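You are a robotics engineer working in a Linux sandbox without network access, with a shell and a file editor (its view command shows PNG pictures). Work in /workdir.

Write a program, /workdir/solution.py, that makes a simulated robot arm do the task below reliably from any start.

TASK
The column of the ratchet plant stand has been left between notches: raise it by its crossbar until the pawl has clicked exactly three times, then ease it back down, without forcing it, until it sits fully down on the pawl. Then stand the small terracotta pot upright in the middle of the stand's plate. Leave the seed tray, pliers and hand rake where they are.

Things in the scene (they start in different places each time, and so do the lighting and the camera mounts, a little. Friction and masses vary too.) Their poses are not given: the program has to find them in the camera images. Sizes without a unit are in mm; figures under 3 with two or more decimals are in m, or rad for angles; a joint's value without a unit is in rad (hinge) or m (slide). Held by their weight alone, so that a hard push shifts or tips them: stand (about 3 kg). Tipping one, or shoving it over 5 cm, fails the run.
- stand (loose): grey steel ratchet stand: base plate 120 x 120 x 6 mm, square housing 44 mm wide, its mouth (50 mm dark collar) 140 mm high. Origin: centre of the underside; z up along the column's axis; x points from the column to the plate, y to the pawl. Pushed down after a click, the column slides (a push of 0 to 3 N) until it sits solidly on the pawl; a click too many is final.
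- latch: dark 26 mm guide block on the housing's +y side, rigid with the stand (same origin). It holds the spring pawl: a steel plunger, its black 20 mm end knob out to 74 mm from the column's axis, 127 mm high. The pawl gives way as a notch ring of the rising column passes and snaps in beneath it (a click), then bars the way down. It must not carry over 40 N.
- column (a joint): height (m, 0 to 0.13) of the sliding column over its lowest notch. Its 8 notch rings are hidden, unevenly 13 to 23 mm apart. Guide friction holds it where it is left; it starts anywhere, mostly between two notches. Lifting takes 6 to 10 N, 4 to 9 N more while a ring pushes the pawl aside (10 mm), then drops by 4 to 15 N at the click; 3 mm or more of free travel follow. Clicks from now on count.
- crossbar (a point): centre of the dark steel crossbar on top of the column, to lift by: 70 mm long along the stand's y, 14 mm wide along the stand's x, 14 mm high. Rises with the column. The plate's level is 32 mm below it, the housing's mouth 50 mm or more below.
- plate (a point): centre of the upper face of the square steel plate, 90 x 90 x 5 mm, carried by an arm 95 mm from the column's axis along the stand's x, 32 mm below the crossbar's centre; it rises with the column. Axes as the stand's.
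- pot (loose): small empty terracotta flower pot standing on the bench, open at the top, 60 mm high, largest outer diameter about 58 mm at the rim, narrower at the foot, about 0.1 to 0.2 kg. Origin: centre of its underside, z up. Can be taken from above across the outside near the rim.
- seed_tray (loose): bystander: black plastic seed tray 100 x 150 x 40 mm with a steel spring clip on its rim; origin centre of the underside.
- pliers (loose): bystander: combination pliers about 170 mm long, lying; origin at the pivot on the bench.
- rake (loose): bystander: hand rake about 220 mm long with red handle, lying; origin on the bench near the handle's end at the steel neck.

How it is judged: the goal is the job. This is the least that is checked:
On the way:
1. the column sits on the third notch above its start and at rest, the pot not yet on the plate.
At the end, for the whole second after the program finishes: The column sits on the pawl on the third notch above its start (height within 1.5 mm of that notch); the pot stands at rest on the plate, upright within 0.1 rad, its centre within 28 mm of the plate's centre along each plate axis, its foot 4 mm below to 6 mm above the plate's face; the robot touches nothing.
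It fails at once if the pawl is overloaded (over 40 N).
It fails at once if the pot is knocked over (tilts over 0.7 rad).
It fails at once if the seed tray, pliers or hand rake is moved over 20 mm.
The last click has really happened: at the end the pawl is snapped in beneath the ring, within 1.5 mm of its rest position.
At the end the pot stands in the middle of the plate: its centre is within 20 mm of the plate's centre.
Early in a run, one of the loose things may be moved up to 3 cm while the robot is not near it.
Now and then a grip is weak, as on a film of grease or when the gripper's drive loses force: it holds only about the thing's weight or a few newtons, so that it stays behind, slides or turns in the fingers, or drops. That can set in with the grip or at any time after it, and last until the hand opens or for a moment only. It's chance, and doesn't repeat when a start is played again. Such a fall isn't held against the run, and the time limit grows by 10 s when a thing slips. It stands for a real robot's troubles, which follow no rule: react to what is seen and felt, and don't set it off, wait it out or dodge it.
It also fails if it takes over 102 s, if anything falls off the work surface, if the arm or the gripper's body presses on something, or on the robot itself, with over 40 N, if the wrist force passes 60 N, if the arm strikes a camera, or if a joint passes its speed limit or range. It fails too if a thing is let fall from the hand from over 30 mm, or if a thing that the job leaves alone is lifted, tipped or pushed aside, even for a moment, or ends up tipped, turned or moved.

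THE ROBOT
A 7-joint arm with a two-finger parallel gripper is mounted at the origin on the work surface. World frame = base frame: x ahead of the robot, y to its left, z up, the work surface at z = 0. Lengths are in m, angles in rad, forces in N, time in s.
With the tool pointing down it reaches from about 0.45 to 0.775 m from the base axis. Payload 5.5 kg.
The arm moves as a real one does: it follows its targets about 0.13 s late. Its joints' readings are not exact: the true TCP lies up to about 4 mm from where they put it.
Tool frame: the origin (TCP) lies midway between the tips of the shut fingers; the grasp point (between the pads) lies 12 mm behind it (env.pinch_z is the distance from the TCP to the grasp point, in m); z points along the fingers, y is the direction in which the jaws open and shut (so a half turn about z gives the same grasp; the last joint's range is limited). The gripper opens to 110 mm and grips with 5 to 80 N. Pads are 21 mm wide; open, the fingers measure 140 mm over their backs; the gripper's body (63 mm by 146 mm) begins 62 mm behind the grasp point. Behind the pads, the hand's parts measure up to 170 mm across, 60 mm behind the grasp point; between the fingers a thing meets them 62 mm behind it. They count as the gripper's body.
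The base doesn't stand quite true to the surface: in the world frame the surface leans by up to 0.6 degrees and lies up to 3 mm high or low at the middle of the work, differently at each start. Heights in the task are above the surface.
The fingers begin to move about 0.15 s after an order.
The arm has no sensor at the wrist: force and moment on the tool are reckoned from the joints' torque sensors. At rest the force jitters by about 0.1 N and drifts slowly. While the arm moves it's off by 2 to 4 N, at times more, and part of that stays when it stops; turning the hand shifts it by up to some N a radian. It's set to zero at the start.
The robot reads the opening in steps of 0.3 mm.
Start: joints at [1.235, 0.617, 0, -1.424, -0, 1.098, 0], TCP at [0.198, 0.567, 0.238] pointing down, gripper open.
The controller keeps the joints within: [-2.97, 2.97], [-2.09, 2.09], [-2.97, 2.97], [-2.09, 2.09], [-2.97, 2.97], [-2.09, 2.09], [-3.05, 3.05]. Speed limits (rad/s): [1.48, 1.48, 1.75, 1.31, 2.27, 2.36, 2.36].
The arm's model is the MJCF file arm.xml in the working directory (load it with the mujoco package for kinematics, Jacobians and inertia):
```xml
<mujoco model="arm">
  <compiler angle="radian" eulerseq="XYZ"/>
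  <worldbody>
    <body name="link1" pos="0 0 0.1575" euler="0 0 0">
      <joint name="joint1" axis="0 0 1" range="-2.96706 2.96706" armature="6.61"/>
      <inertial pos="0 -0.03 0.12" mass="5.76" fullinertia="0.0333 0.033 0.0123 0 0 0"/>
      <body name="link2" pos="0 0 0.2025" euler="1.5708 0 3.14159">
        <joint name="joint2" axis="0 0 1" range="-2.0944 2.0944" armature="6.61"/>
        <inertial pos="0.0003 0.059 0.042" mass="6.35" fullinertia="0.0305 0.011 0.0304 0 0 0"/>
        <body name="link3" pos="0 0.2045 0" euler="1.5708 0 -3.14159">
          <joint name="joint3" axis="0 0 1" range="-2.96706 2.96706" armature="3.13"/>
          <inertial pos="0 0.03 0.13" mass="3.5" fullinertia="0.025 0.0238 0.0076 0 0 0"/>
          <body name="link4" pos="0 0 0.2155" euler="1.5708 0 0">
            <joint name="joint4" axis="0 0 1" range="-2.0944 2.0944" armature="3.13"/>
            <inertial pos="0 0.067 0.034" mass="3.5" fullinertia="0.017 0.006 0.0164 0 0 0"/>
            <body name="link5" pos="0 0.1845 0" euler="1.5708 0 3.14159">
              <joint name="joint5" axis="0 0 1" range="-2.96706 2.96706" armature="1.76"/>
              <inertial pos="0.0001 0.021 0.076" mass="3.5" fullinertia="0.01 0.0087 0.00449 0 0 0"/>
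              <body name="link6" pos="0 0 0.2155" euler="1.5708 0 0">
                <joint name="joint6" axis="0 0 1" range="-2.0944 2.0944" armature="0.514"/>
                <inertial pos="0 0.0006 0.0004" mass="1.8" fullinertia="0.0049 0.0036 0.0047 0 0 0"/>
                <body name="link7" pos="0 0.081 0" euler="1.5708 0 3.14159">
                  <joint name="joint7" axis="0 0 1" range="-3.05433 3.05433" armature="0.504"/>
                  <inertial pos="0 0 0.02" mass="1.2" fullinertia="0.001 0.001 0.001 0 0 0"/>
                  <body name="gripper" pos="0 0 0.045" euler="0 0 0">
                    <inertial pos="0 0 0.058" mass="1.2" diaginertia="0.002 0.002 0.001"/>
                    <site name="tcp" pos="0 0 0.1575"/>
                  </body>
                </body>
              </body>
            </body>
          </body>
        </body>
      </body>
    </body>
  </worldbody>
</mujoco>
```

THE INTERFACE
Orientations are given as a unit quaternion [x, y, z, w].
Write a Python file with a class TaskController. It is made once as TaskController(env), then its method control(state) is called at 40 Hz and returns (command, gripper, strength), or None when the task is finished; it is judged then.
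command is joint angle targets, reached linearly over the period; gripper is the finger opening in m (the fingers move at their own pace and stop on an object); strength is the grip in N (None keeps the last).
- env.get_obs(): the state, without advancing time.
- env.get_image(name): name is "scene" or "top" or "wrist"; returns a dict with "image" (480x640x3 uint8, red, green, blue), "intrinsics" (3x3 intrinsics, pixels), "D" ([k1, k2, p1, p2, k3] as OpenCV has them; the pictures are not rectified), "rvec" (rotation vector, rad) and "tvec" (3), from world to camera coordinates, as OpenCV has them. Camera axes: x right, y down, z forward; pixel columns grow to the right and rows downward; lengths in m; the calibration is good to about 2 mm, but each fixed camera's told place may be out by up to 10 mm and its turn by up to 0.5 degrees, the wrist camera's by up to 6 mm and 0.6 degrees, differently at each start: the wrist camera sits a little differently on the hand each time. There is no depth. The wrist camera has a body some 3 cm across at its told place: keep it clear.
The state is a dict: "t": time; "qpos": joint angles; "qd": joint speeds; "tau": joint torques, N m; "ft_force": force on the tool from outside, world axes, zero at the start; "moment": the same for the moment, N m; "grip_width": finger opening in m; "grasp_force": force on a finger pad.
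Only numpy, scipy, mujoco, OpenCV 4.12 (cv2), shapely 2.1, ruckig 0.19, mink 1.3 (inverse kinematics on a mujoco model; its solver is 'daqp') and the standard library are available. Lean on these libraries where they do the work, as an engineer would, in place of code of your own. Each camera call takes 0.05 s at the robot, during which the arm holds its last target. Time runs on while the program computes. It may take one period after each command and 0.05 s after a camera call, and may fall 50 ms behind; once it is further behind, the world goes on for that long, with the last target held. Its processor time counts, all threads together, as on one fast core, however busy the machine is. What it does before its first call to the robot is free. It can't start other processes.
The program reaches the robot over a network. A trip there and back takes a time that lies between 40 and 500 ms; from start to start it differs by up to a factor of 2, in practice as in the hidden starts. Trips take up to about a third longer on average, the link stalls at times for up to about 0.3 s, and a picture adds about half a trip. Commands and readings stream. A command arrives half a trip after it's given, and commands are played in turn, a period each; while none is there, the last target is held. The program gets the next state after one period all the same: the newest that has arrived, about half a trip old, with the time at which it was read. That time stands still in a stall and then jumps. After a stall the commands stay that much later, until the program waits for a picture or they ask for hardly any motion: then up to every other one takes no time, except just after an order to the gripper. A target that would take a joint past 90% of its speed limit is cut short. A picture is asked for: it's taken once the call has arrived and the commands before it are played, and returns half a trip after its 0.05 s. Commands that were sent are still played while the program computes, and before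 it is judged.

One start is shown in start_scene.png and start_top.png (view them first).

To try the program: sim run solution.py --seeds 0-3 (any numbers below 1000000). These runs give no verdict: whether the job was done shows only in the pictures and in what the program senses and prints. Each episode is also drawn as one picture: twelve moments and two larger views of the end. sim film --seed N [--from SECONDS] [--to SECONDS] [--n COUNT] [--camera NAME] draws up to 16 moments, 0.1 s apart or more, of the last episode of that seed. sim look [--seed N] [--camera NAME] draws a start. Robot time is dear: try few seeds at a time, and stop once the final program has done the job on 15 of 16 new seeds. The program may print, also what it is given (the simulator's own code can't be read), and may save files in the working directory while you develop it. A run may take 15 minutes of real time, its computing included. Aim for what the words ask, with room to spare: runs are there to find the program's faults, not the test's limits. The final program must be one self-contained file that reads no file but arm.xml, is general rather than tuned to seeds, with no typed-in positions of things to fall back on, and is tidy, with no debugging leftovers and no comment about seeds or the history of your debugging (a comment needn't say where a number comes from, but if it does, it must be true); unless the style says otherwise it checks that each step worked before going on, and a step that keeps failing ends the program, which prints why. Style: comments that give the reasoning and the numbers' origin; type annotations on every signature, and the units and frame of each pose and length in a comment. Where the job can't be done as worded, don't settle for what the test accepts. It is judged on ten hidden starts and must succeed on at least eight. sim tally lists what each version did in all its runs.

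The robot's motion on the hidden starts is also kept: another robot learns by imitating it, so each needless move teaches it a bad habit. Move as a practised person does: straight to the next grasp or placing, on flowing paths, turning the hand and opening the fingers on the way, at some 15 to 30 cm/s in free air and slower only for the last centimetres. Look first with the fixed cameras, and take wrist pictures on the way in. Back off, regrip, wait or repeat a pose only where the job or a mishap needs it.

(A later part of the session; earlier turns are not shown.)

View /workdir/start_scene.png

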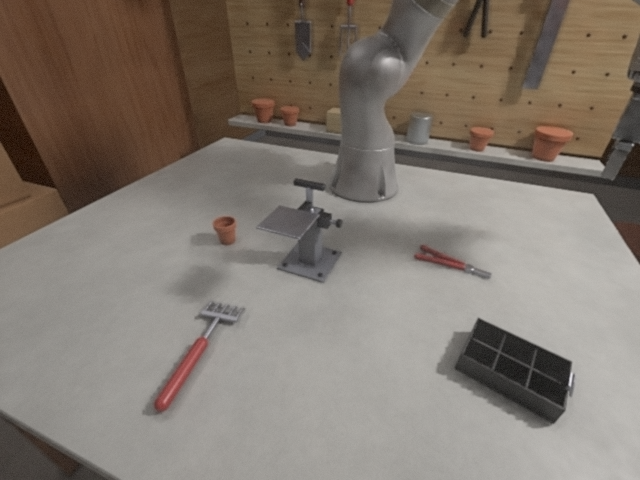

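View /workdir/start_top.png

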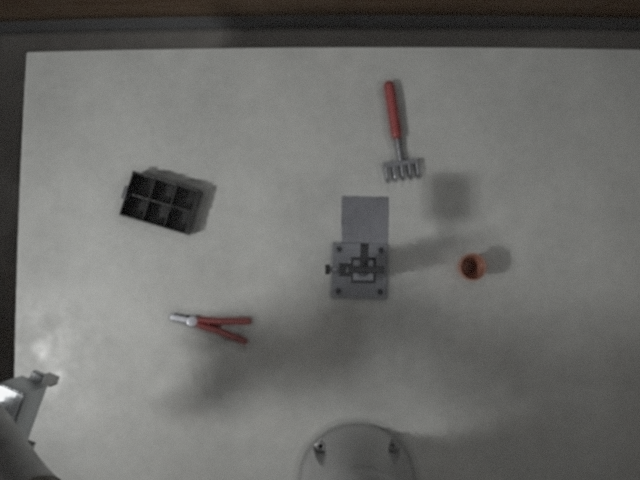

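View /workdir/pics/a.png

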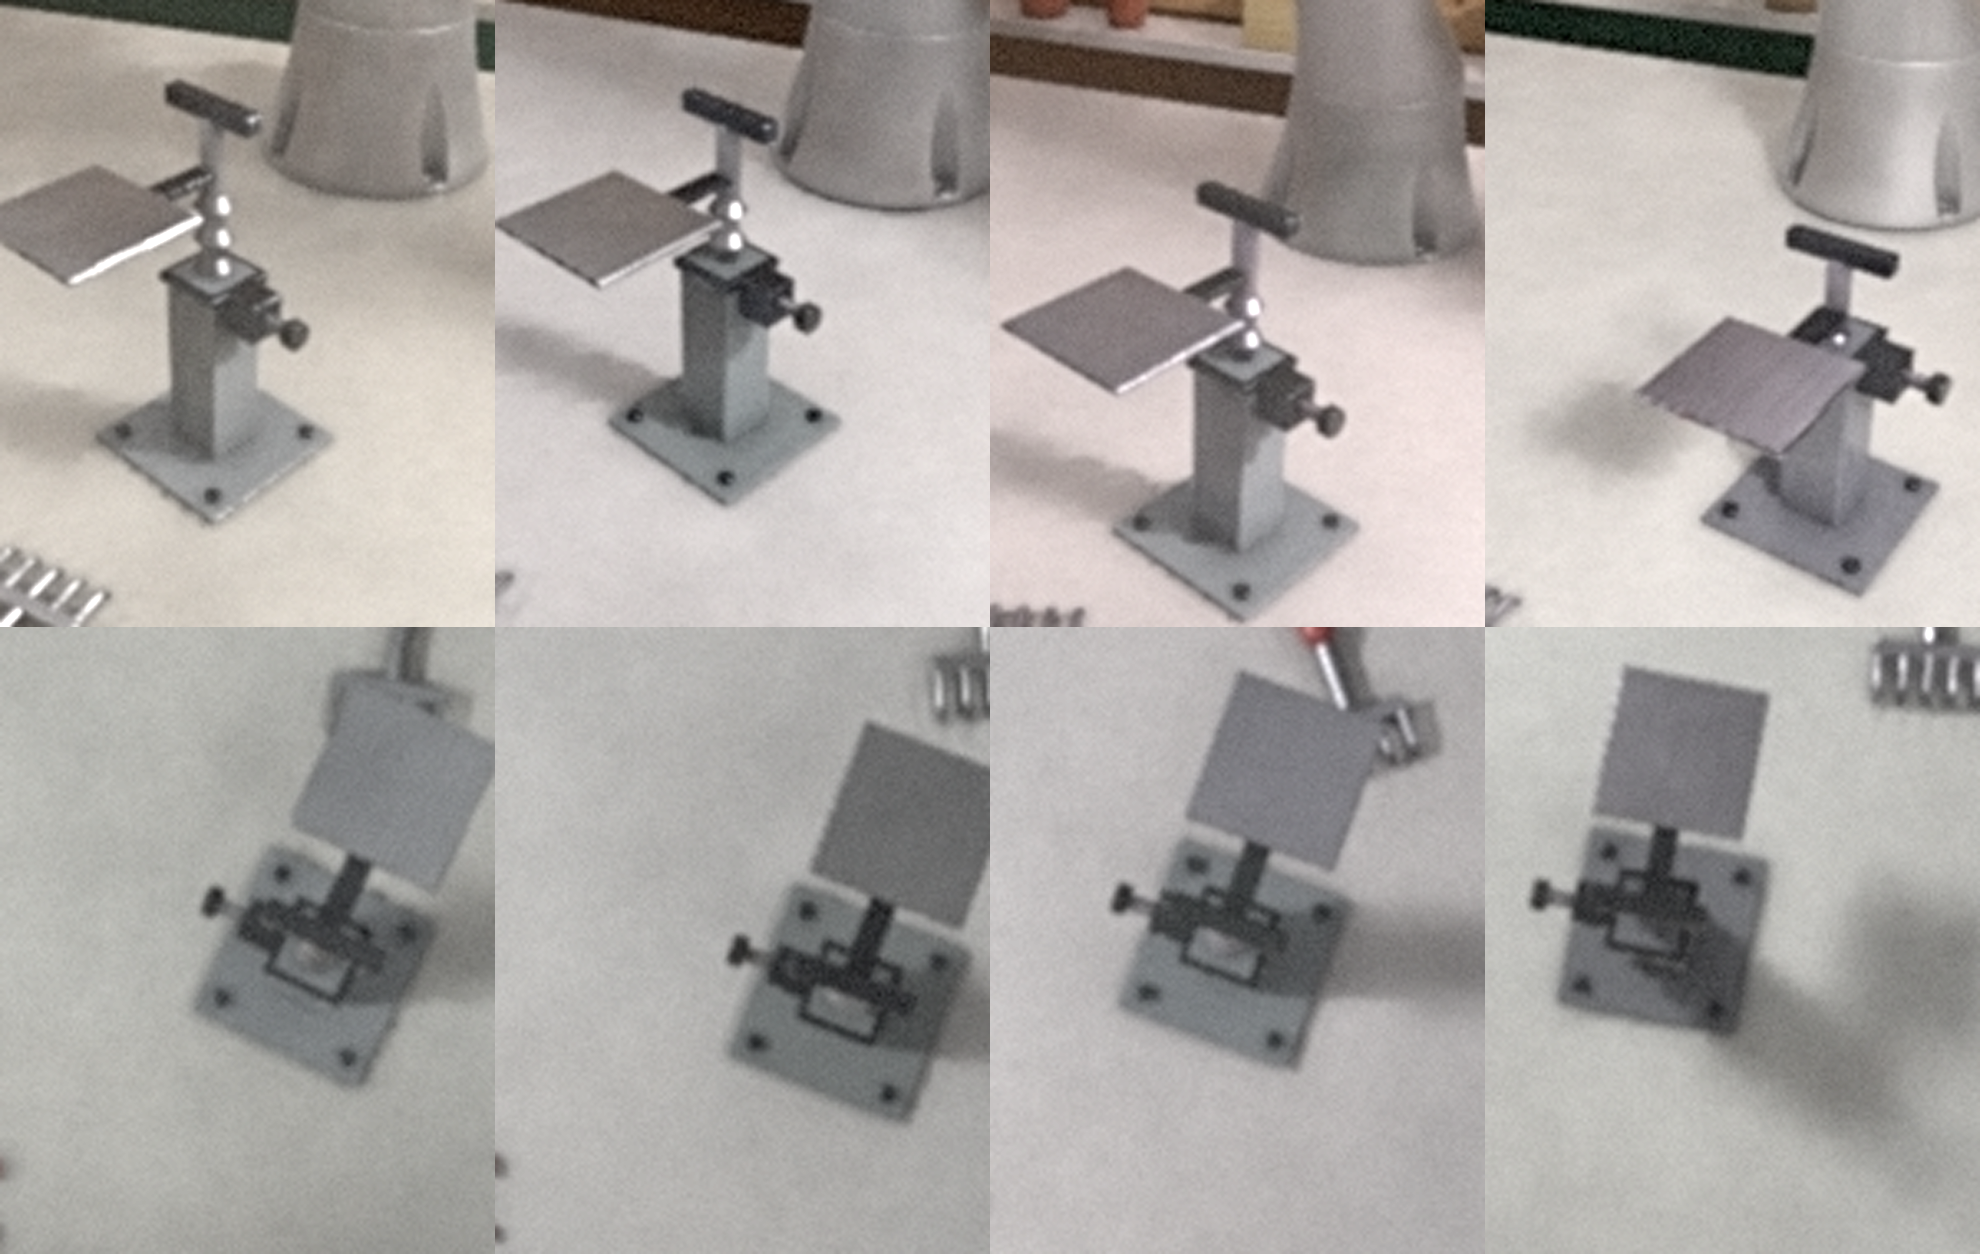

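```bash
cd /workdir; cat > vis.py <<'E'
from __future__ import annotations
import itertools
from dataclasses import dataclass
import cv2, numpy as np
from scipy.ndimage import map_coordinates
from scipy.optimize import least_squares
from scipy.spatial.transform import Rotation
Array=np.ndarray

def rot_z(a):
    c,s=np.cos(a),np.sin(a); return np.array([[c,-s,0],[s,c,0],[0,0,1.]])
class View:
    def __init__(s,shot):
        s.K=np.array(shot['intrinsics'],float)
        s.rgb=cv2.undistort(shot['image'],s.K,np.array(shot['D'],float))
        s.R=cv2.Rodrigues(np.array(shot['rvec'],float))[0]
        s.eye=-s.R.T@np.ravel(shot['tvec'])
        s.log=np.log(s.rgb.astype(np.float32).mean(2)+12)
    def project(s,P):
        c=(P-s.eye)@(s.K@s.R).T
        return c[...,:2]/c[...,2:]
    def gradient(s,sig):
        b=cv2.GaussianBlur(s.log,(0,0),sig)
        return np.dstack([cv2.Sobel(b,cv2.CV_32F,1,0),cv2.Sobel(b,cv2.CV_32F,0,1)])*(2.5*np.hypot(sig,1)/8)
# centre, size, rides
PARTS=[((0,0,.003),(.12,.12,.006),0),((0,0,.07),(.044,.044,.128),0),((0,0,.136),(.05,.05,.008),0),
 ((0,.035,.127),(.026,.026,.026),0),((0,0,0),(.014,.07,.014),1),((.095,0,-.0345),(.09,.09,.005),1),((.028,0,-.041),(.056,.014,.008),1)]
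def place(pose,P,rides):
    return (P+np.outer(rides,[0,0,pose[4]]))@rot_z(pose[3]).T+pose[:3]
def outline(view,pose,step,parts=range(6)):
    eye=rot_z(pose[3]).T@(view.eye-pose[:3])
    P=[];T=[];O=[];Rd=[]
    for i in parts:
        c,sz,r=PARTS[i];c=np.array(c,float);h=np.array(sz)/2;e=eye-c-[0,0,r*pose[4]]
        for a in range(3):
            b,d=(a+1)%3,(a+2)%3
            for sb,sd in itertools.product((-1,1),repeat=2):
                if (sb*e[b]>h[b])==(sd*e[d]>h[d]): continue
                n=int(2*h[a]/step)
                for u in (np.arange(n)+.5)/max(n,1)*2-1:
                    o=np.zeros(3);o[b]=sb*h[b];o[d]=sd*h[d]
                    P.append(c+o+np.eye(3)[a]*u*h[a]);T.append(np.eye(3)[a]);O.append(np.sign(o));Rd.append(r)
    P,T,O,Rd=map(np.array,(P,T,O,Rd))
    Q=P+np.outer(Rd,[0,0,pose[4]])+O*3e-4;ray=eye-Q;vis=np.ones(len(P),bool)
    for c,sz,r in PARTS:
        c=np.array(c)+[0,0,r*pose[4]];h=np.array(sz)/2
        t0,t1=(c-h-Q)/ray,(c+h-Q)/ray
        vis&=~(np.maximum(np.minimum(t0,t1).max(1),0)<np.maximum(t0,t1).min(1))
    P,T,O,Rd=P[vis],T[vis],O[vis],Rd[vis]
    uv=view.project(place(pose,P,Rd));t=view.project(place(pose,P+1e-3*T,Rd))-uv;o=view.project(place(pose,P+1e-3*O,Rd))-uv
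    n=t[:,::-1]*[1,-1];n/=np.linalg.norm(n,axis=1)[:,None];n*=np.sign((n*o).sum(1))[:,None]
    return P,Rd,uv,n
def slide(g,uv,n,r,st=1):
    g=np.pad(g,((2*r,2*r),(2*r,2*r),(0,0)));S=0
    for (u,v),k in zip(np.rint(uv).astype(int)+2*r,n.astype(np.float32)):
        if r<=u<g.shape[1]-r and r<=v<g.shape[0]-r:
            S=S+np.clip(g[v-r:v+r+1:st,u-r:u+r+1:st]@k,-.05,.2)
    S=S/len(uv)/.2;i=np.unravel_index(np.argmax(S),S.shape)
    return S[i],np.array(i[::-1])*st-r
def ground(view,uv,z):
    d=view.R.T@np.linalg.solve(view.K,[*uv,1]);return view.eye+d*(z-view.eye[2])/d[2]
def coarse(top,scene):
    g=top.gradient(1.5);res=[]
    for yaw in np.radians(np.arange(0,90,6)):
        pose=np.array([.55,0,0,yaw,.22]);_,_,uv,n=outline(top,pose,.012,[0])
        sc,sh=slide(g,uv,n,230,2);pose[:3]=ground(top,top.project(pose[:3])+sh,0);res.append((sc,pose))
    p0=max(res,key=lambda r:r[0])[1];gs=scene.gradient(1.2);res=[]
    for k in range(4):
        for h in np.arange(.19,.30,.007):
            pose=p0+[0,0,0,k*np.pi/2,0];pose[4]=h
            a,sh=slide(g,*outline(top,pose,.012)[2:],5);b,_=slide(gs,*outline(scene,pose,.012)[2:],14)
            pose[:3]=ground(top,top.project(pose[:3])+sh,0);res.append((a+b,pose,a,b,_))
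    return max(res,key=lambda r:r[0])
E
cat > t1.py <<'E'
from vis import *
import pickle,time
rows=[]
for i in range(8):
    d=pickle.load(open(f'data/s{i}.pkl','rb'));t=time.time();V=[View(d['top']),View(d['scene'])]
    r=coarse(*V);print(i,r,time.time()-t);col=[]
    for v,sh in zip(V,(0,r[4])):
        uv=outline(v,r[1],.006)[2]+sh;c=uv.mean(0).astype(int)
        im=cv2.resize(v.rgb[:,:,::-1],None,fx=3,fy=3)
        for p in uv: cv2.circle(im,tuple((p*3+1).astype(int).tolist()),1,(0,255,0),-1)
        col.append(im[c[1]*3-240:c[1]*3+240,c[0]*3-160:c[0]*3+160])
    rows.append(np.vstack(col))
cv2.imwrite('pics/a.png',np.hstack(rows[:6]))
E
python t1.py
```

View /workdir/pics/a.png

```text
0 (np.float64(1.5644753377297906), array([0.49979624, 0.00840944, 0.        , 5.86430629, 0.253     ]), np.float64(0.8010029692150863), np.float64(0.7634723685147043), array([-1, -3])) 0.7933249473571777
1 (np.float64(1.6200782300228354), array([0.48175107, 0.12247984, 0.        , 0.41887902, 0.211     ]), np.float64(0.852126763650535), np.float64(0.7679514663723003), array([-8,  3])) 0.7660422325134277
2 (np.float64(1.6692957341726635), array([0.47071905, 0.01518742, 0.        , 5.86430629, 0.232     ]), np.float64(0.8605974344906229), np.float64(0.8086982996820405), array([ 4, -2])) 0.6461706161499023
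3 (np.float64(1.6278082479915832), array([ 0.44718072, -0.00575219,  0.        ,  0.10471976,  0.204     ]), np.float64(0.8431489504339342), np.float64(0.7846592975576491), array([3, 5])) 0.6818020343780518
4 (np.float64(1.587246290662427), array([0.51867809, 0.04665132, 0.        , 5.96902604, 0.239     ]), np.float64(0.8047859773593521), np.float64(0.7824603133030748), array([ 0, -2])) 0.6328296661376953
5 (np.float64(1.725589403679702), array([0.51141203, 0.08991257, 0.        , 6.0737458 , 0.197     ]), np.float64(0.9089913302939835), np.float64(0.8165980733857183), array([-2,  0])) 0.611229419708252
6 (np.float64(1.6508120746641577), array([0.48953464, 0.02025486, 0.        , 6.17846555, 0.267     ]), np.float64(0.78192395167843), np.float64(0.8688881229857277), array([ 0, -1])) 0.8016257286071777
7 (np.float64(1.6813053146665078), array([0.49291714, 0.09954257, 0.        , 6.0737458 , 0.218     ]), np.float64(0.8843159781194138), np.float64(0.796989336547094), array([3, 0])) 0.6148679256439209
```

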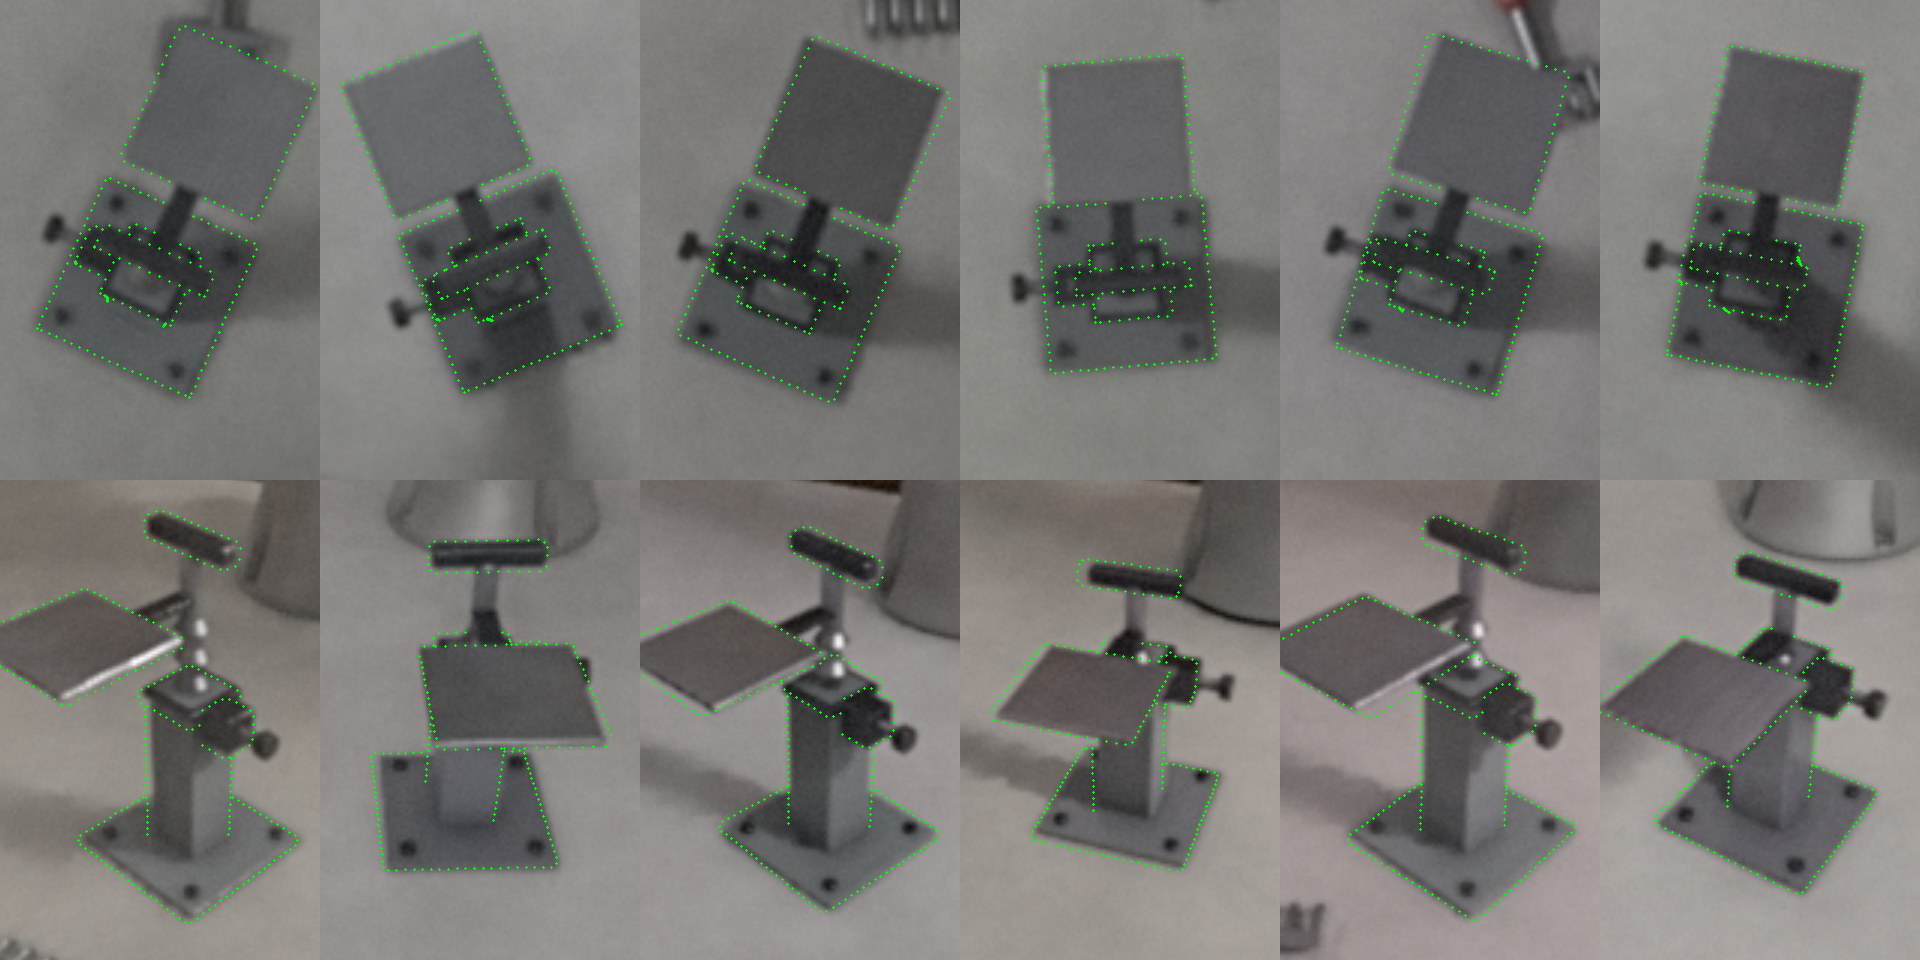

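```bash
cd /workdir; cat >> vis.py <<'E'
def edges(view,uv,n,r):
    s=np.arange(-r-1,r+1.1,.5);p=uv[:,None]+s[None,:,None]*n[:,None];t=n[:,None,::-1]*[1,-1]
    prof=sum(map_coordinates(view.log,(p+k*t).transpose(2,0,1)[::-1],order=1,mode='nearest') for k in (-1.5,0,1.5))/3
    g=prof[:,4:]-prof[:,:-4];s=s[2:-2];i=g.argmax(1);pk=g.max(1)
    w=np.clip(g-.6*pk[:,None],0,None)*(np.abs(s-s[i][:,None])<2)+1e-9
    return uv+n*((w*s).sum(1)/w.sum(1))[:,None],(pk>.06)&(i>0)&(i<len(s)-1)&(uv>2).all(1)&(uv<[637,477]).all(1)
def refine(views,pose,offs,radii=(5,3,2)):
    x=np.r_[pose,np.ravel(offs)]
    ps=lambda x,k:x[:5]+np.r_[x[5+3*k:8+3*k],0,0]
    for r in radii:
        M=[]
        for k,v in enumerate(views):
            P,Rd,uv,n=outline(v,ps(x,k),.006);e,ok=edges(v,uv,n,r);M.append((P[ok],Rd[ok],e[ok],n[ok]))
        f=lambda x:np.concatenate([((v.project(place(ps(x,k),m[0],m[1]))-m[2])*m[3]).sum(1) for k,(v,m) in enumerate(zip(views,M))]+[x[5:]/.007,x[2:3]/.002])
        x=least_squares(f,x,loss='soft_l1',f_scale=.7,x_scale=.01).x
    return x
def find_stand(top,scene):
    r=coarse(top,scene);p=r[1];c=p[:3]+[0,0,.1]
    off=scene.R.T@np.r_[r[4],0]*(scene.R@(c-scene.eye))[2]/scene.K[0,0]
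    return refine([top,scene],p,[np.zeros(3),off])
def find_pot(v):
    f=cv2.GaussianBlur(v.rgb.astype(np.float32),(0,0),1);m=((f[...,0]-f[...,2])/(f.sum(2)+30)>.1).astype(np.uint8);out=[]
    for c in cv2.findContours(m,cv2.RETR_EXTERNAL,cv2.CHAIN_APPROX_NONE)[0]:
        uv,r=cv2.minEnclosingCircle(c);p=ground(v,uv,.05);R=r*(v.R@(p-v.eye))[2]/v.K[0,0]
        if .022<R<.04: out.append((cv2.contourArea(cv2.convexHull(c))/np.pi/r/r,p,R))
    return max(out,key=lambda o:o[0])
E
cat > t1.py <<'E'
from vis import *
import pickle,time
np.set_printoptions(precision=4,suppress=True,linewidth=150)
for i in range(8):
    d=pickle.load(open(f'data/s{i}.pkl','rb'));t=time.time();V=[View(d['top']),View(d['scene'])]
    print(find_stand(*V),find_pot(V[0]),time.time()-t)
E
python t1.py
cat > mot.py <<'E'
import mujoco,pickle
class Base:
    def __init__(s,env):
        s.env=env;s.m=mujoco.MjModel.from_xml_path('arm.xml');s.d=mujoco.MjData(s.m);s.g=None;s.w=.11;s.f=20;s.log=[];s.D={};cv2.setNumThreads(1)
    def fk(s,q):
        s.d.qpos[:]=q;mujoco.mj_kinematics(s.m,s.d);mujoco.mj_comPos(s.m,s.d);return s.d.site_xpos[0].copy(),s.d.site_xmat[0].reshape(3,3).copy()
    def go(s,x):
        R=rot_z(x[3])@np.diag([1.,-1,-1]);J=np.zeros((6,7))
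        for _ in range(3):
            p,Q=s.fk(s.q);mujoco.mj_jacSite(s.m,s.d,J[:3],J[3:],0);J[:,2]=0
            s.q=s.q+np.linalg.lstsq(J,np.r_[x[:3]-p,Rotation.from_matrix(R@Q.T).as_rotvec()],rcond=None)[0]
        s.x=np.array(x);return s.q,s.w,s.f
    def move(s,x,T):
        a=s.x.copy();n=int(T*40)
        for i in range(1,n+1):
            u=i/n;yield s.go(a+(x-a)*u*u*(3-2*u))
    def wait(s,T):
        yield from s.move(s.x,T)
    def shot(s,k,c='wrist'):
        s.D[k]=s.env.get_image(c);s.D[k]['st']=s.env.get_obs();s.D[k]['tcp']=s.fk(s.D[k]['st']['qpos']);return View(s.D[k])
    def control(s,st):
        s.st=st
        if s.g is None:
            s.q=np.array(st['qpos']);p,R=s.fk(s.q);s.x=np.r_[p,np.arctan2(R[1,0],R[0,0])];s.g=s.run()
        s.log.append(np.r_[st['t'],s.fk(st['qpos'])[0],st['ft_force'],st['grip_width'],st['grasp_force'],s.x,st['moment']])
        r=next(s.g,None)
        if r is None:
            import os
            s.D['log']=np.array(s.log);f='data/p%d.pkl'%int(s.D['top']['image'].sum()%100000);pickle.dump(s.D,open(f,'wb'));print(f)
        return r
E
cat vis.py mot.py > probe1.py; cat >> probe1.py <<'E'
class TaskController(Base):
    def run(s):
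        top=s.shot('top','top');sc=s.shot('scene','scene');p=find_stand(top,sc);pot=find_pot(top)[1]
        yaw=(p[3]+np.pi)%(2*np.pi)-np.pi-np.pi/2;s.w=.07
        yield from s.move(np.r_[p[:2],p[4]+.06,yaw],3);yield from s.wait(.4);s.shot('w1')
        yield from s.move(np.r_[p[:2],p[4]+.025,yaw],.6);yield from s.wait(.4);s.shot('w2')
        s.w=.1
        yield from s.move(np.r_[pot[:2],p[4]+.04,-2.1],2)
        yield from s.move(np.r_[pot[:2],.11,-2.1],1.2);yield from s.wait(.4);s.shot('w3')
E
sim run probe1.py --seeds 0-3
```

```text
[ 0.4984  0.0093  0.0009  5.8471  0.2475  0.0001 -0.0001  0.0176 -0.0001  0.0001  0.0086] (0.8900227823943673, array([ 0.5284, -0.2674,  0.05  ]), np.float64(0.025727244572784944)) 0.8561770915985107
[ 0.4816  0.1162 -0.0009  0.3945  0.2225 -0.0012  0.0072 -0.012   0.0012 -0.0072 -0.014 ] (0.8521385338131044, array([ 0.5512, -0.2927,  0.05  ]), np.float64(0.026591199017358506)) 0.790930986404419
[ 0.4616  0.016  -0.0001  5.9101  0.2364  0.0068 -0.0012  0.0026 -0.0068  0.0012 -0.0071] (0.822799962040263, array([ 0.4779, -0.3514,  0.05  ]), np.float64(0.029240443228831677)) 0.8197150230407715
[ 0.4419 -0.001  -0.0005  0.0785  0.203   0.0043 -0.0028 -0.0013 -0.0043  0.0028 -0.0154] (0.8920964131278465, array([ 0.511 , -0.3492,  0.05  ]), np.float64(0.026361266136444995)) 0.9039595127105713
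[ 0.5189  0.0476  0.0002  5.9038  0.2363  0.0015  0.0009 -0.002  -0.0015 -0.0009  0.0065] (0.8946433381887892, array([ 0.5462, -0.3338,  0.05  ]), np.float64(0.025974446889541168)) 0.8832981586456299
[ 0.5102  0.0875 -0.0007  6.0844  0.1972  0.0031  0.0026 -0.0112 -0.0031 -0.0026 -0.0047] (0.8339291422998658, array([ 0.4985, -0.3509,  0.05  ]), np.float64(0.028250444401531998)) 1.0280001163482666
seed 0: ran (11.42 s, 0.83 s of it while the program computed)
  peaks (forces smoothed over 0.04 s; joint_speed as a share of its limit): {'wrist_N': 1.46, 'joint_speed': 0.47}
  printed:
    data/p47875.pkl
seed 1: ran (10.89 s, 0.59 s of it while the program computed)
  peaks (forces smoothed over 0.04 s; joint_speed as a share of its limit): {'wrist_N': 1.33, 'joint_speed': 0.39}
  printed:
    data/p81489.pkl
seed 2: ran (11.27 s, 0.67 s of it while the program computed)
  peaks (forces smoothed over 0.04 s; joint_speed as a share of its limit): {'wrist_N': 1.37, 'joint_speed': 0.47}
  printed:
    data/p73186.pkl
seed 3: ran (11.21 s, 0.64 s of it while the program computed)
  peaks (forces smoothed over 0.04 s; joint_speed as a share of its limit): {'wrist_N': 3.61, 'joint_speed': 0.49}
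  printed:
    data/p66795.pkl
seed 0 drawn, picture: /workdir/pics/film_12_0.png
seed 1 drawn, picture: /workdir/pics/film_12_1.png
seed 2 drawn, picture: /workdir/pics/film_12_2.png
seed 3 drawn, picture: /workdir/pics/film_12_3.png
4 run
Traceback (most recent call last):
  File "/workdir/t1.py", line 6, in <module>
    print(find_stand(*V),find_pot(V[0]),time.time()-t)
                         ~~~~~~~~^^^^^^
  File "/workdir/vis.py", line 99, in find_pot
    return max(out,key=lambda o:o[0])
ValueError: max() iterable argument is empty
```

```bash
cd /workdir; cat > t2.py <<'E'
from vis import *
import pickle
rows=[]
for n in (47875,81489,73186,66795):
    d=pickle.load(open(f'data/p{n}.pkl','rb'))
    rows.append(np.hstack([View(d[k]).rgb[:,:,::-1] for k in ('w1','w2','w3')]))
cv2.imwrite('pics/a.png',cv2.convertScaleAbs(np.vstack(rows),alpha=1.4))
E
python t2.py
```

View /workdir/pics/a.png

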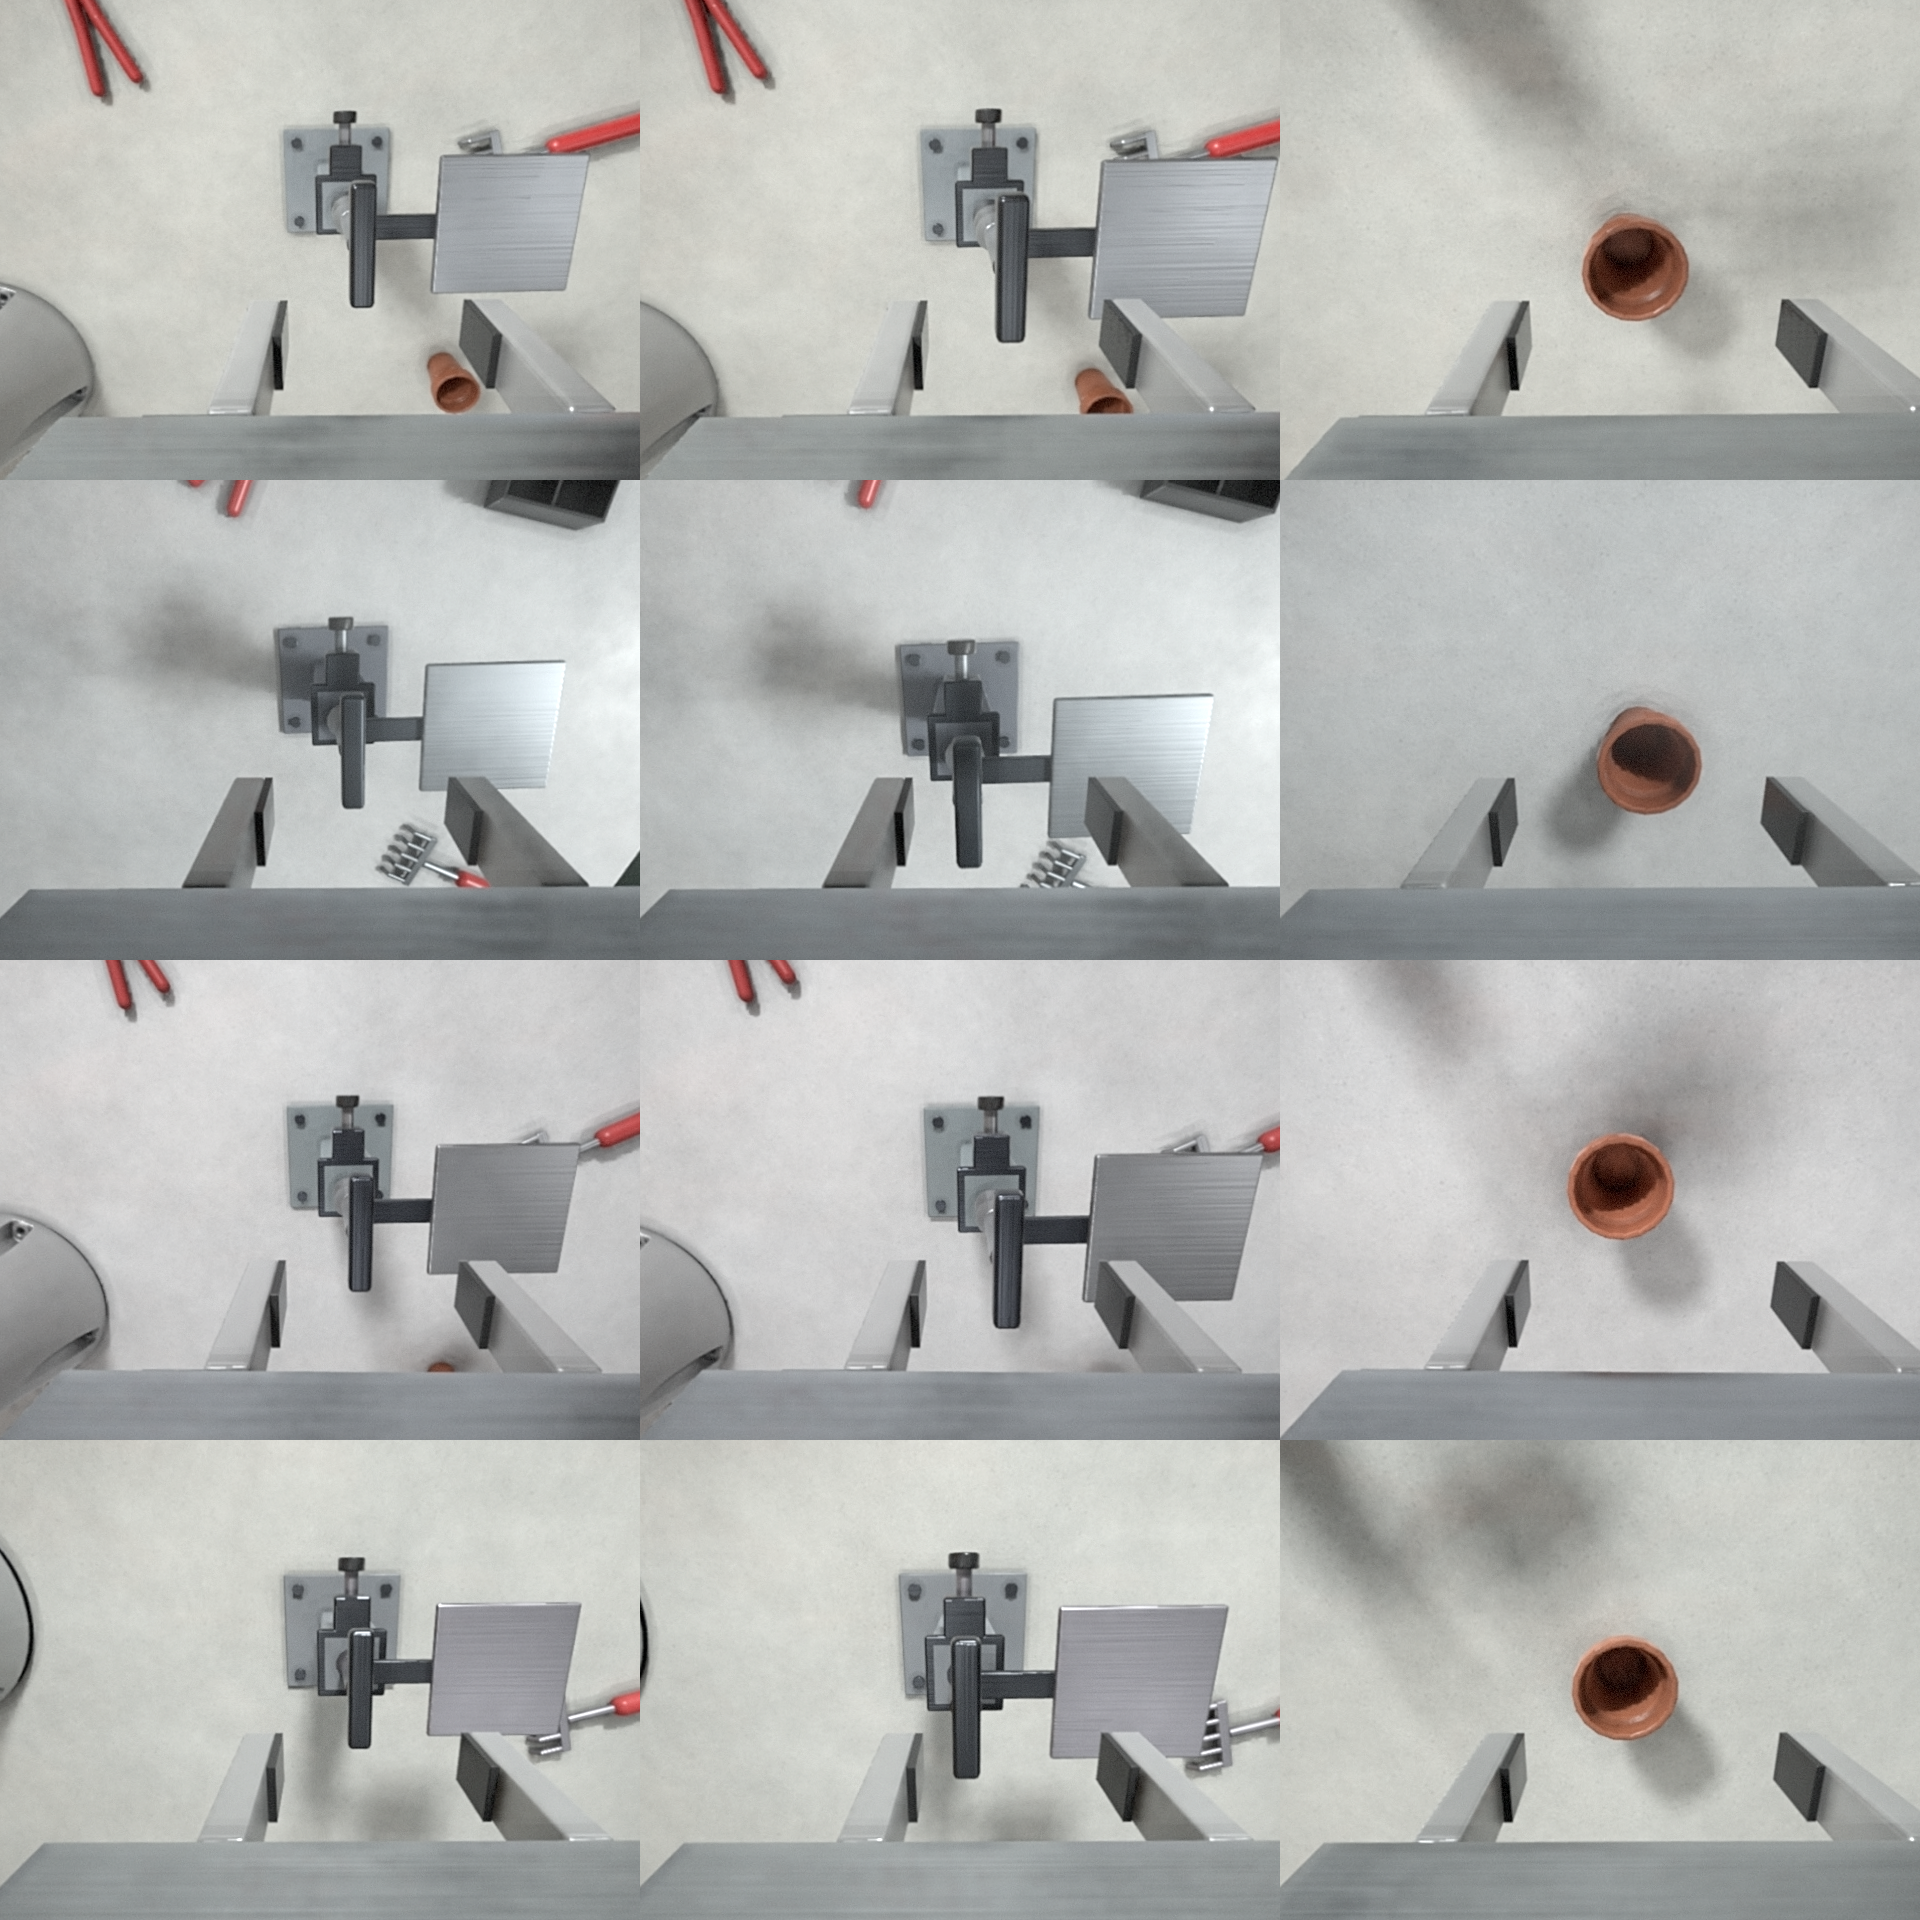

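```bash
cd /workdir; cat > vis.py <<'E'
from __future__ import annotations
import itertools
from dataclasses import dataclass
import cv2, numpy as np
from scipy.ndimage import map_coordinates
from scipy.optimize import least_squares
from scipy.spatial.transform import Rotation
Array=np.ndarray
def rot_z(a):
    c,s=np.cos(a),np.sin(a); return np.array([[c,-s,0],[s,c,0],[0,0,1.]])
class View:
    def __init__(s,shot):
        s.K=np.array(shot['intrinsics'],float)
        s.rgb=cv2.undistort(shot['image'],s.K,np.array(shot['D'],float))
        s.R=cv2.Rodrigues(np.array(shot['rvec'],float))[0]
        s.eye=-s.R.T@np.ravel(shot['tvec'])
        s.log=np.log(cv2.cvtColor(s.rgb,cv2.COLOR_RGB2GRAY).astype(np.float32)+12)
    def project(s,P):
        c=(P-s.eye)@(s.K@s.R).T
        return c[...,:2]/c[...,2:]
    def gradient(s,sig):
        b=cv2.GaussianBlur(s.log,(0,0),sig)
        return np.dstack([cv2.Sobel(b,cv2.CV_32F,1,0),cv2.Sobel(b,cv2.CV_32F,0,1)])*(2.5*np.hypot(sig,1)/8)
def ground(view,uv,z):
    d=view.R.T@np.linalg.solve(view.K,[*uv,1]);return view.eye+d*(z-view.eye[2])/d[2]
class Model:
    def __init__(s,boxes,R,o): s.b=np.array(boxes,float);s.R=R;s.o=o
    def pts(s,i,u): return (s.b[i,0]+s.b[i,1]/2*u)@s.R.T+s.o
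def stand(p,e=(.035,.136,.008,.014,.07,-.041)):
    h=p[4]
    return Model([((0,0,.003),(.12,.12,.006)),((0,0,.07),(.044,.044,.128)),((0,0,e[1]),(.05,.05,e[2])),
 ((0,e[0],.127),(.026,.026,.026)),((0,0,h),(e[3],e[4],e[3])),((.095,0,h-.0345),(.09,.09,.005)),((.028,0,h+e[5]),(.056,.016,.008))],rot_z(p[3]),p[:3])
def hand(p,R,w,e=(.021,.003,.025,-.0125)):
    b=[((0,k*(w+e[1])/2,e[3]),e[:3]) for k in (-1,1)]
    return Model(b,R,p)
def outline(view,m,step,parts=None):
    eye=m.R.T@(view.eye-m.o);I=[];U=[];T=[]
    for i in (range(len(m.b)) if parts is None else parts):
        h=m.b[i,1]/2;e=eye-m.b[i,0]
        for a in range(3):
            b,d=(a+1)%3,(a+2)%3
            for sb,sd in itertools.product((-1,1),repeat=2):
                if (sb*e[b]>h[b])==(sd*e[d]>h[d]): continue
                n=int(2*h[a]/step)
                for u in (np.arange(n)+.5)/max(n,1)*2-1:
                    o=np.zeros(3);o[[a,b,d]]=u,sb,sd;I.append(i);U.append(o);T.append(a)
    I,U,T=np.array(I),np.array(U),np.eye(3)[T];O=U*(1-T)
    Q=m.b[I,0]+m.b[I,1]/2*U+O*3e-4;ray=eye-Q;vis=np.ones(len(I),bool)
    for c,sz in m.b:
        t0,t1=(c-sz/2-Q)/ray,(c+sz/2-Q)/ray
        vis&=~(np.maximum(np.minimum(t0,t1).max(1),0)<np.maximum(t0,t1).min(1))
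    I,U,T,O=I[vis],U[vis],T[vis],O[vis];P=m.pts(I,U)
    uv=view.project(P);t=view.project(P+1e-3*T@m.R.T)-uv;o=view.project(P+1e-3*O@m.R.T)-uv
    n=t[:,::-1]*[1,-1];n/=np.linalg.norm(n,axis=1)[:,None];n*=np.sign((n*o).sum(1))[:,None]
    return I,U,uv,n
def slide(g,uv,n,r,st=1):
    g=np.pad(g,((2*r,2*r),(2*r,2*r),(0,0)));S=0
    for (u,v),k in zip(np.rint(uv).astype(int)+2*r,n.astype(np.float32)):
        if r<=u<g.shape[1]-r and r<=v<g.shape[0]-r:
            S=S+np.clip(g[v-r:v+r+1:st,u-r:u+r+1:st]@k,-.05,.2)
    S=S/len(uv)/.2;i=np.unravel_index(np.argmax(S),S.shape)
    return S[i],np.array(i[::-1])*st-r
def edges(view,uv,n,r):
    s=np.arange(-r-1,r+1.1,.5);p=uv[:,None]+s[None,:,None]*n[:,None];t=n[:,None,::-1]*[1,-1]
    prof=sum(map_coordinates(view.log,(p+k*t).transpose(2,0,1)[::-1],order=1,mode='nearest') for k in (-1.5,0,1.5))/3
    g=prof[:,4:]-prof[:,:-4];s=s[2:-2];i=g.argmax(1);pk=g.max(1)
    w=np.clip(g-.6*pk[:,None],0,None)*(np.abs(s-s[i][:,None])<2)+1e-9
    return uv+n*((w*s).sum(1)/w.sum(1))[:,None],(pk>.06)&(i>0)&(i<len(s)-1)&(uv>2).all(1)&(uv<[637,477]).all(1)
def fit(views,models,x,prior,step,radii=(5,3,2),parts=None):
    for r in radii:
        M=[]
        for v,m in zip(views,models(x)):
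            I,U,uv,n=outline(v,m,step,parts);e,ok=edges(v,uv,n,r);M.append((I[ok],U[ok],e[ok],n[ok]))
        f=lambda x:np.concatenate([((v.project(m.pts(a[0],a[1]))-a[2])*a[3]).sum(1) for v,m,a in zip(views,models(x),M)]+[prior(x)])
        R=least_squares(f,x,loss='soft_l1',f_scale=.5,x_scale=.01);x=R.x
    return x,np.median(abs(R.fun))
E
cat > t2.py <<'E'
from vis import *
import pickle,mujoco
np.set_printoptions(precision=4,suppress=True,linewidth=150)
m=mujoco.MjModel.from_xml_path('arm.xml');D=mujoco.MjData(m)
def fk(q):
    D.qpos[:]=q;mujoco.mj_forward(m,D);return D.site_xpos[0].copy(),D.site_xmat[0].reshape(3,3).copy()
S=[]
for i in range(8):
    d=pickle.load(open(f'data/s{i}.pkl','rb'));S.append((i,View(d['wrist']),*fk(d['st']['qpos']),d['st']['grip_width']))
for i,n in enumerate((47875,81489,73186,66795)):
    d=pickle.load(open(f'data/p{n}.pkl','rb'))
    for k in ('w1','w2','w3'): S.append((i,View(d[k]),*d[k]['tcp'],d[k]['st']['grip_width']))
ims=[]
for i,v,p,R,w in sorted(S,key=lambda s:s[0]):
    sc,sh=slide(v.gradient(1.5),*outline(v,hand(p,R,w),.002)[2:],22)
    x=R.T@v.R.T@np.r_[sh,0]*.14/377
    x,e=fit([v],lambda x:[hand(p+R@x,R,w)],x,lambda x:x/.004,.0015)
    print(i,round(w,4),round(sc,2),sh,x*1000,e)
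    im=cv2.resize(v.rgb[:,:,::-1],None,fx=2,fy=2)
    for q in outline(v,hand(p+R@x,R,w),.002)[2]: cv2.circle(im,tuple((q*2+1).astype(int).tolist()),1,(0,255,0),-1)
    ims.append(im[540:840,300:1200])
cv2.imwrite('pics/a.png',cv2.convertScaleAbs(np.hstack([np.vstack(ims[:4]),np.vstack(ims[4:8])]),alpha=1.5))
E
python t2.py
```

View /workdir/pics/a.png

```text
0 0.1106 1.0 [ 4 11] [ 4.2006 -1.6377 -1.108 ] 0.4459179695309682
0 0.07 1.0 [ 4 11] [ 4.2336 -1.6984 -0.925 ] 0.47832263942388226
0 0.07 1.0 [ 4 12] [ 4.1994 -1.6704 -0.9704] 0.5480291624699664
0 0.1001 1.0 [ 4 11] [ 4.2583 -1.6998 -0.9579] 0.34770315747775904
1 0.1106 0.97 [-12   9] [ 3.3949  4.2715 -0.5963] 0.5335419767277416
1 0.07 1.0 [-11  10] [ 3.6129  4.2063 -0.0787] 0.3803928180583136
1 0.07 1.0 [-12   9] [ 3.6025  4.2172 -0.0951] 0.3978400015815339
1 0.1001 1.0 [-12   9] [ 3.4455  4.2641 -0.4714] 0.423177811023719
2 0.1106 0.86 [ 0 14] [ 5.6725 -0.4674  1.2232] 0.352708494467649
2 0.07 0.99 [ 0 13] [ 5.9146 -0.526   1.173 ] 0.31224036336770944
2 0.07 0.98 [ 0 13] [ 5.9076 -0.5325  1.1121] 0.2934223272937473
2 0.1001 0.93 [ 0 13] [ 5.7646 -0.5156  1.137 ] 0.4854593618869567
3 0.1106 0.86 [-1  3] [ 0.7304  0.1634 -1.8394] 0.484342108988437
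3 0.07 0.92 [1 5] [ 0.7931  0.0128 -1.8011] 0.3407341680473208
3 0.07 0.81 [0 5] [ 0.8011  0.0121 -1.7462] 0.4266378599408961
3 0.1001 0.99 [0 5] [ 0.7449  0.0471 -1.7534] 0.42196085914935755
4 0.1106 0.78 [ 1 -2] [-0.212  -0.16    3.3484] 0.4406099085768988
5 0.1106 0.94 [  2 -11] [-2.8259 -1.1322  3.1557] 0.5110578430219382
6 0.1106 0.72 [5 4] [ 1.1216 -1.5757 -3.8376] 0.4447795463275631
7 0.1106 0.98 [-6  4] [ 1.0309  1.8879 -1.1193] 0.38092795123255774
```

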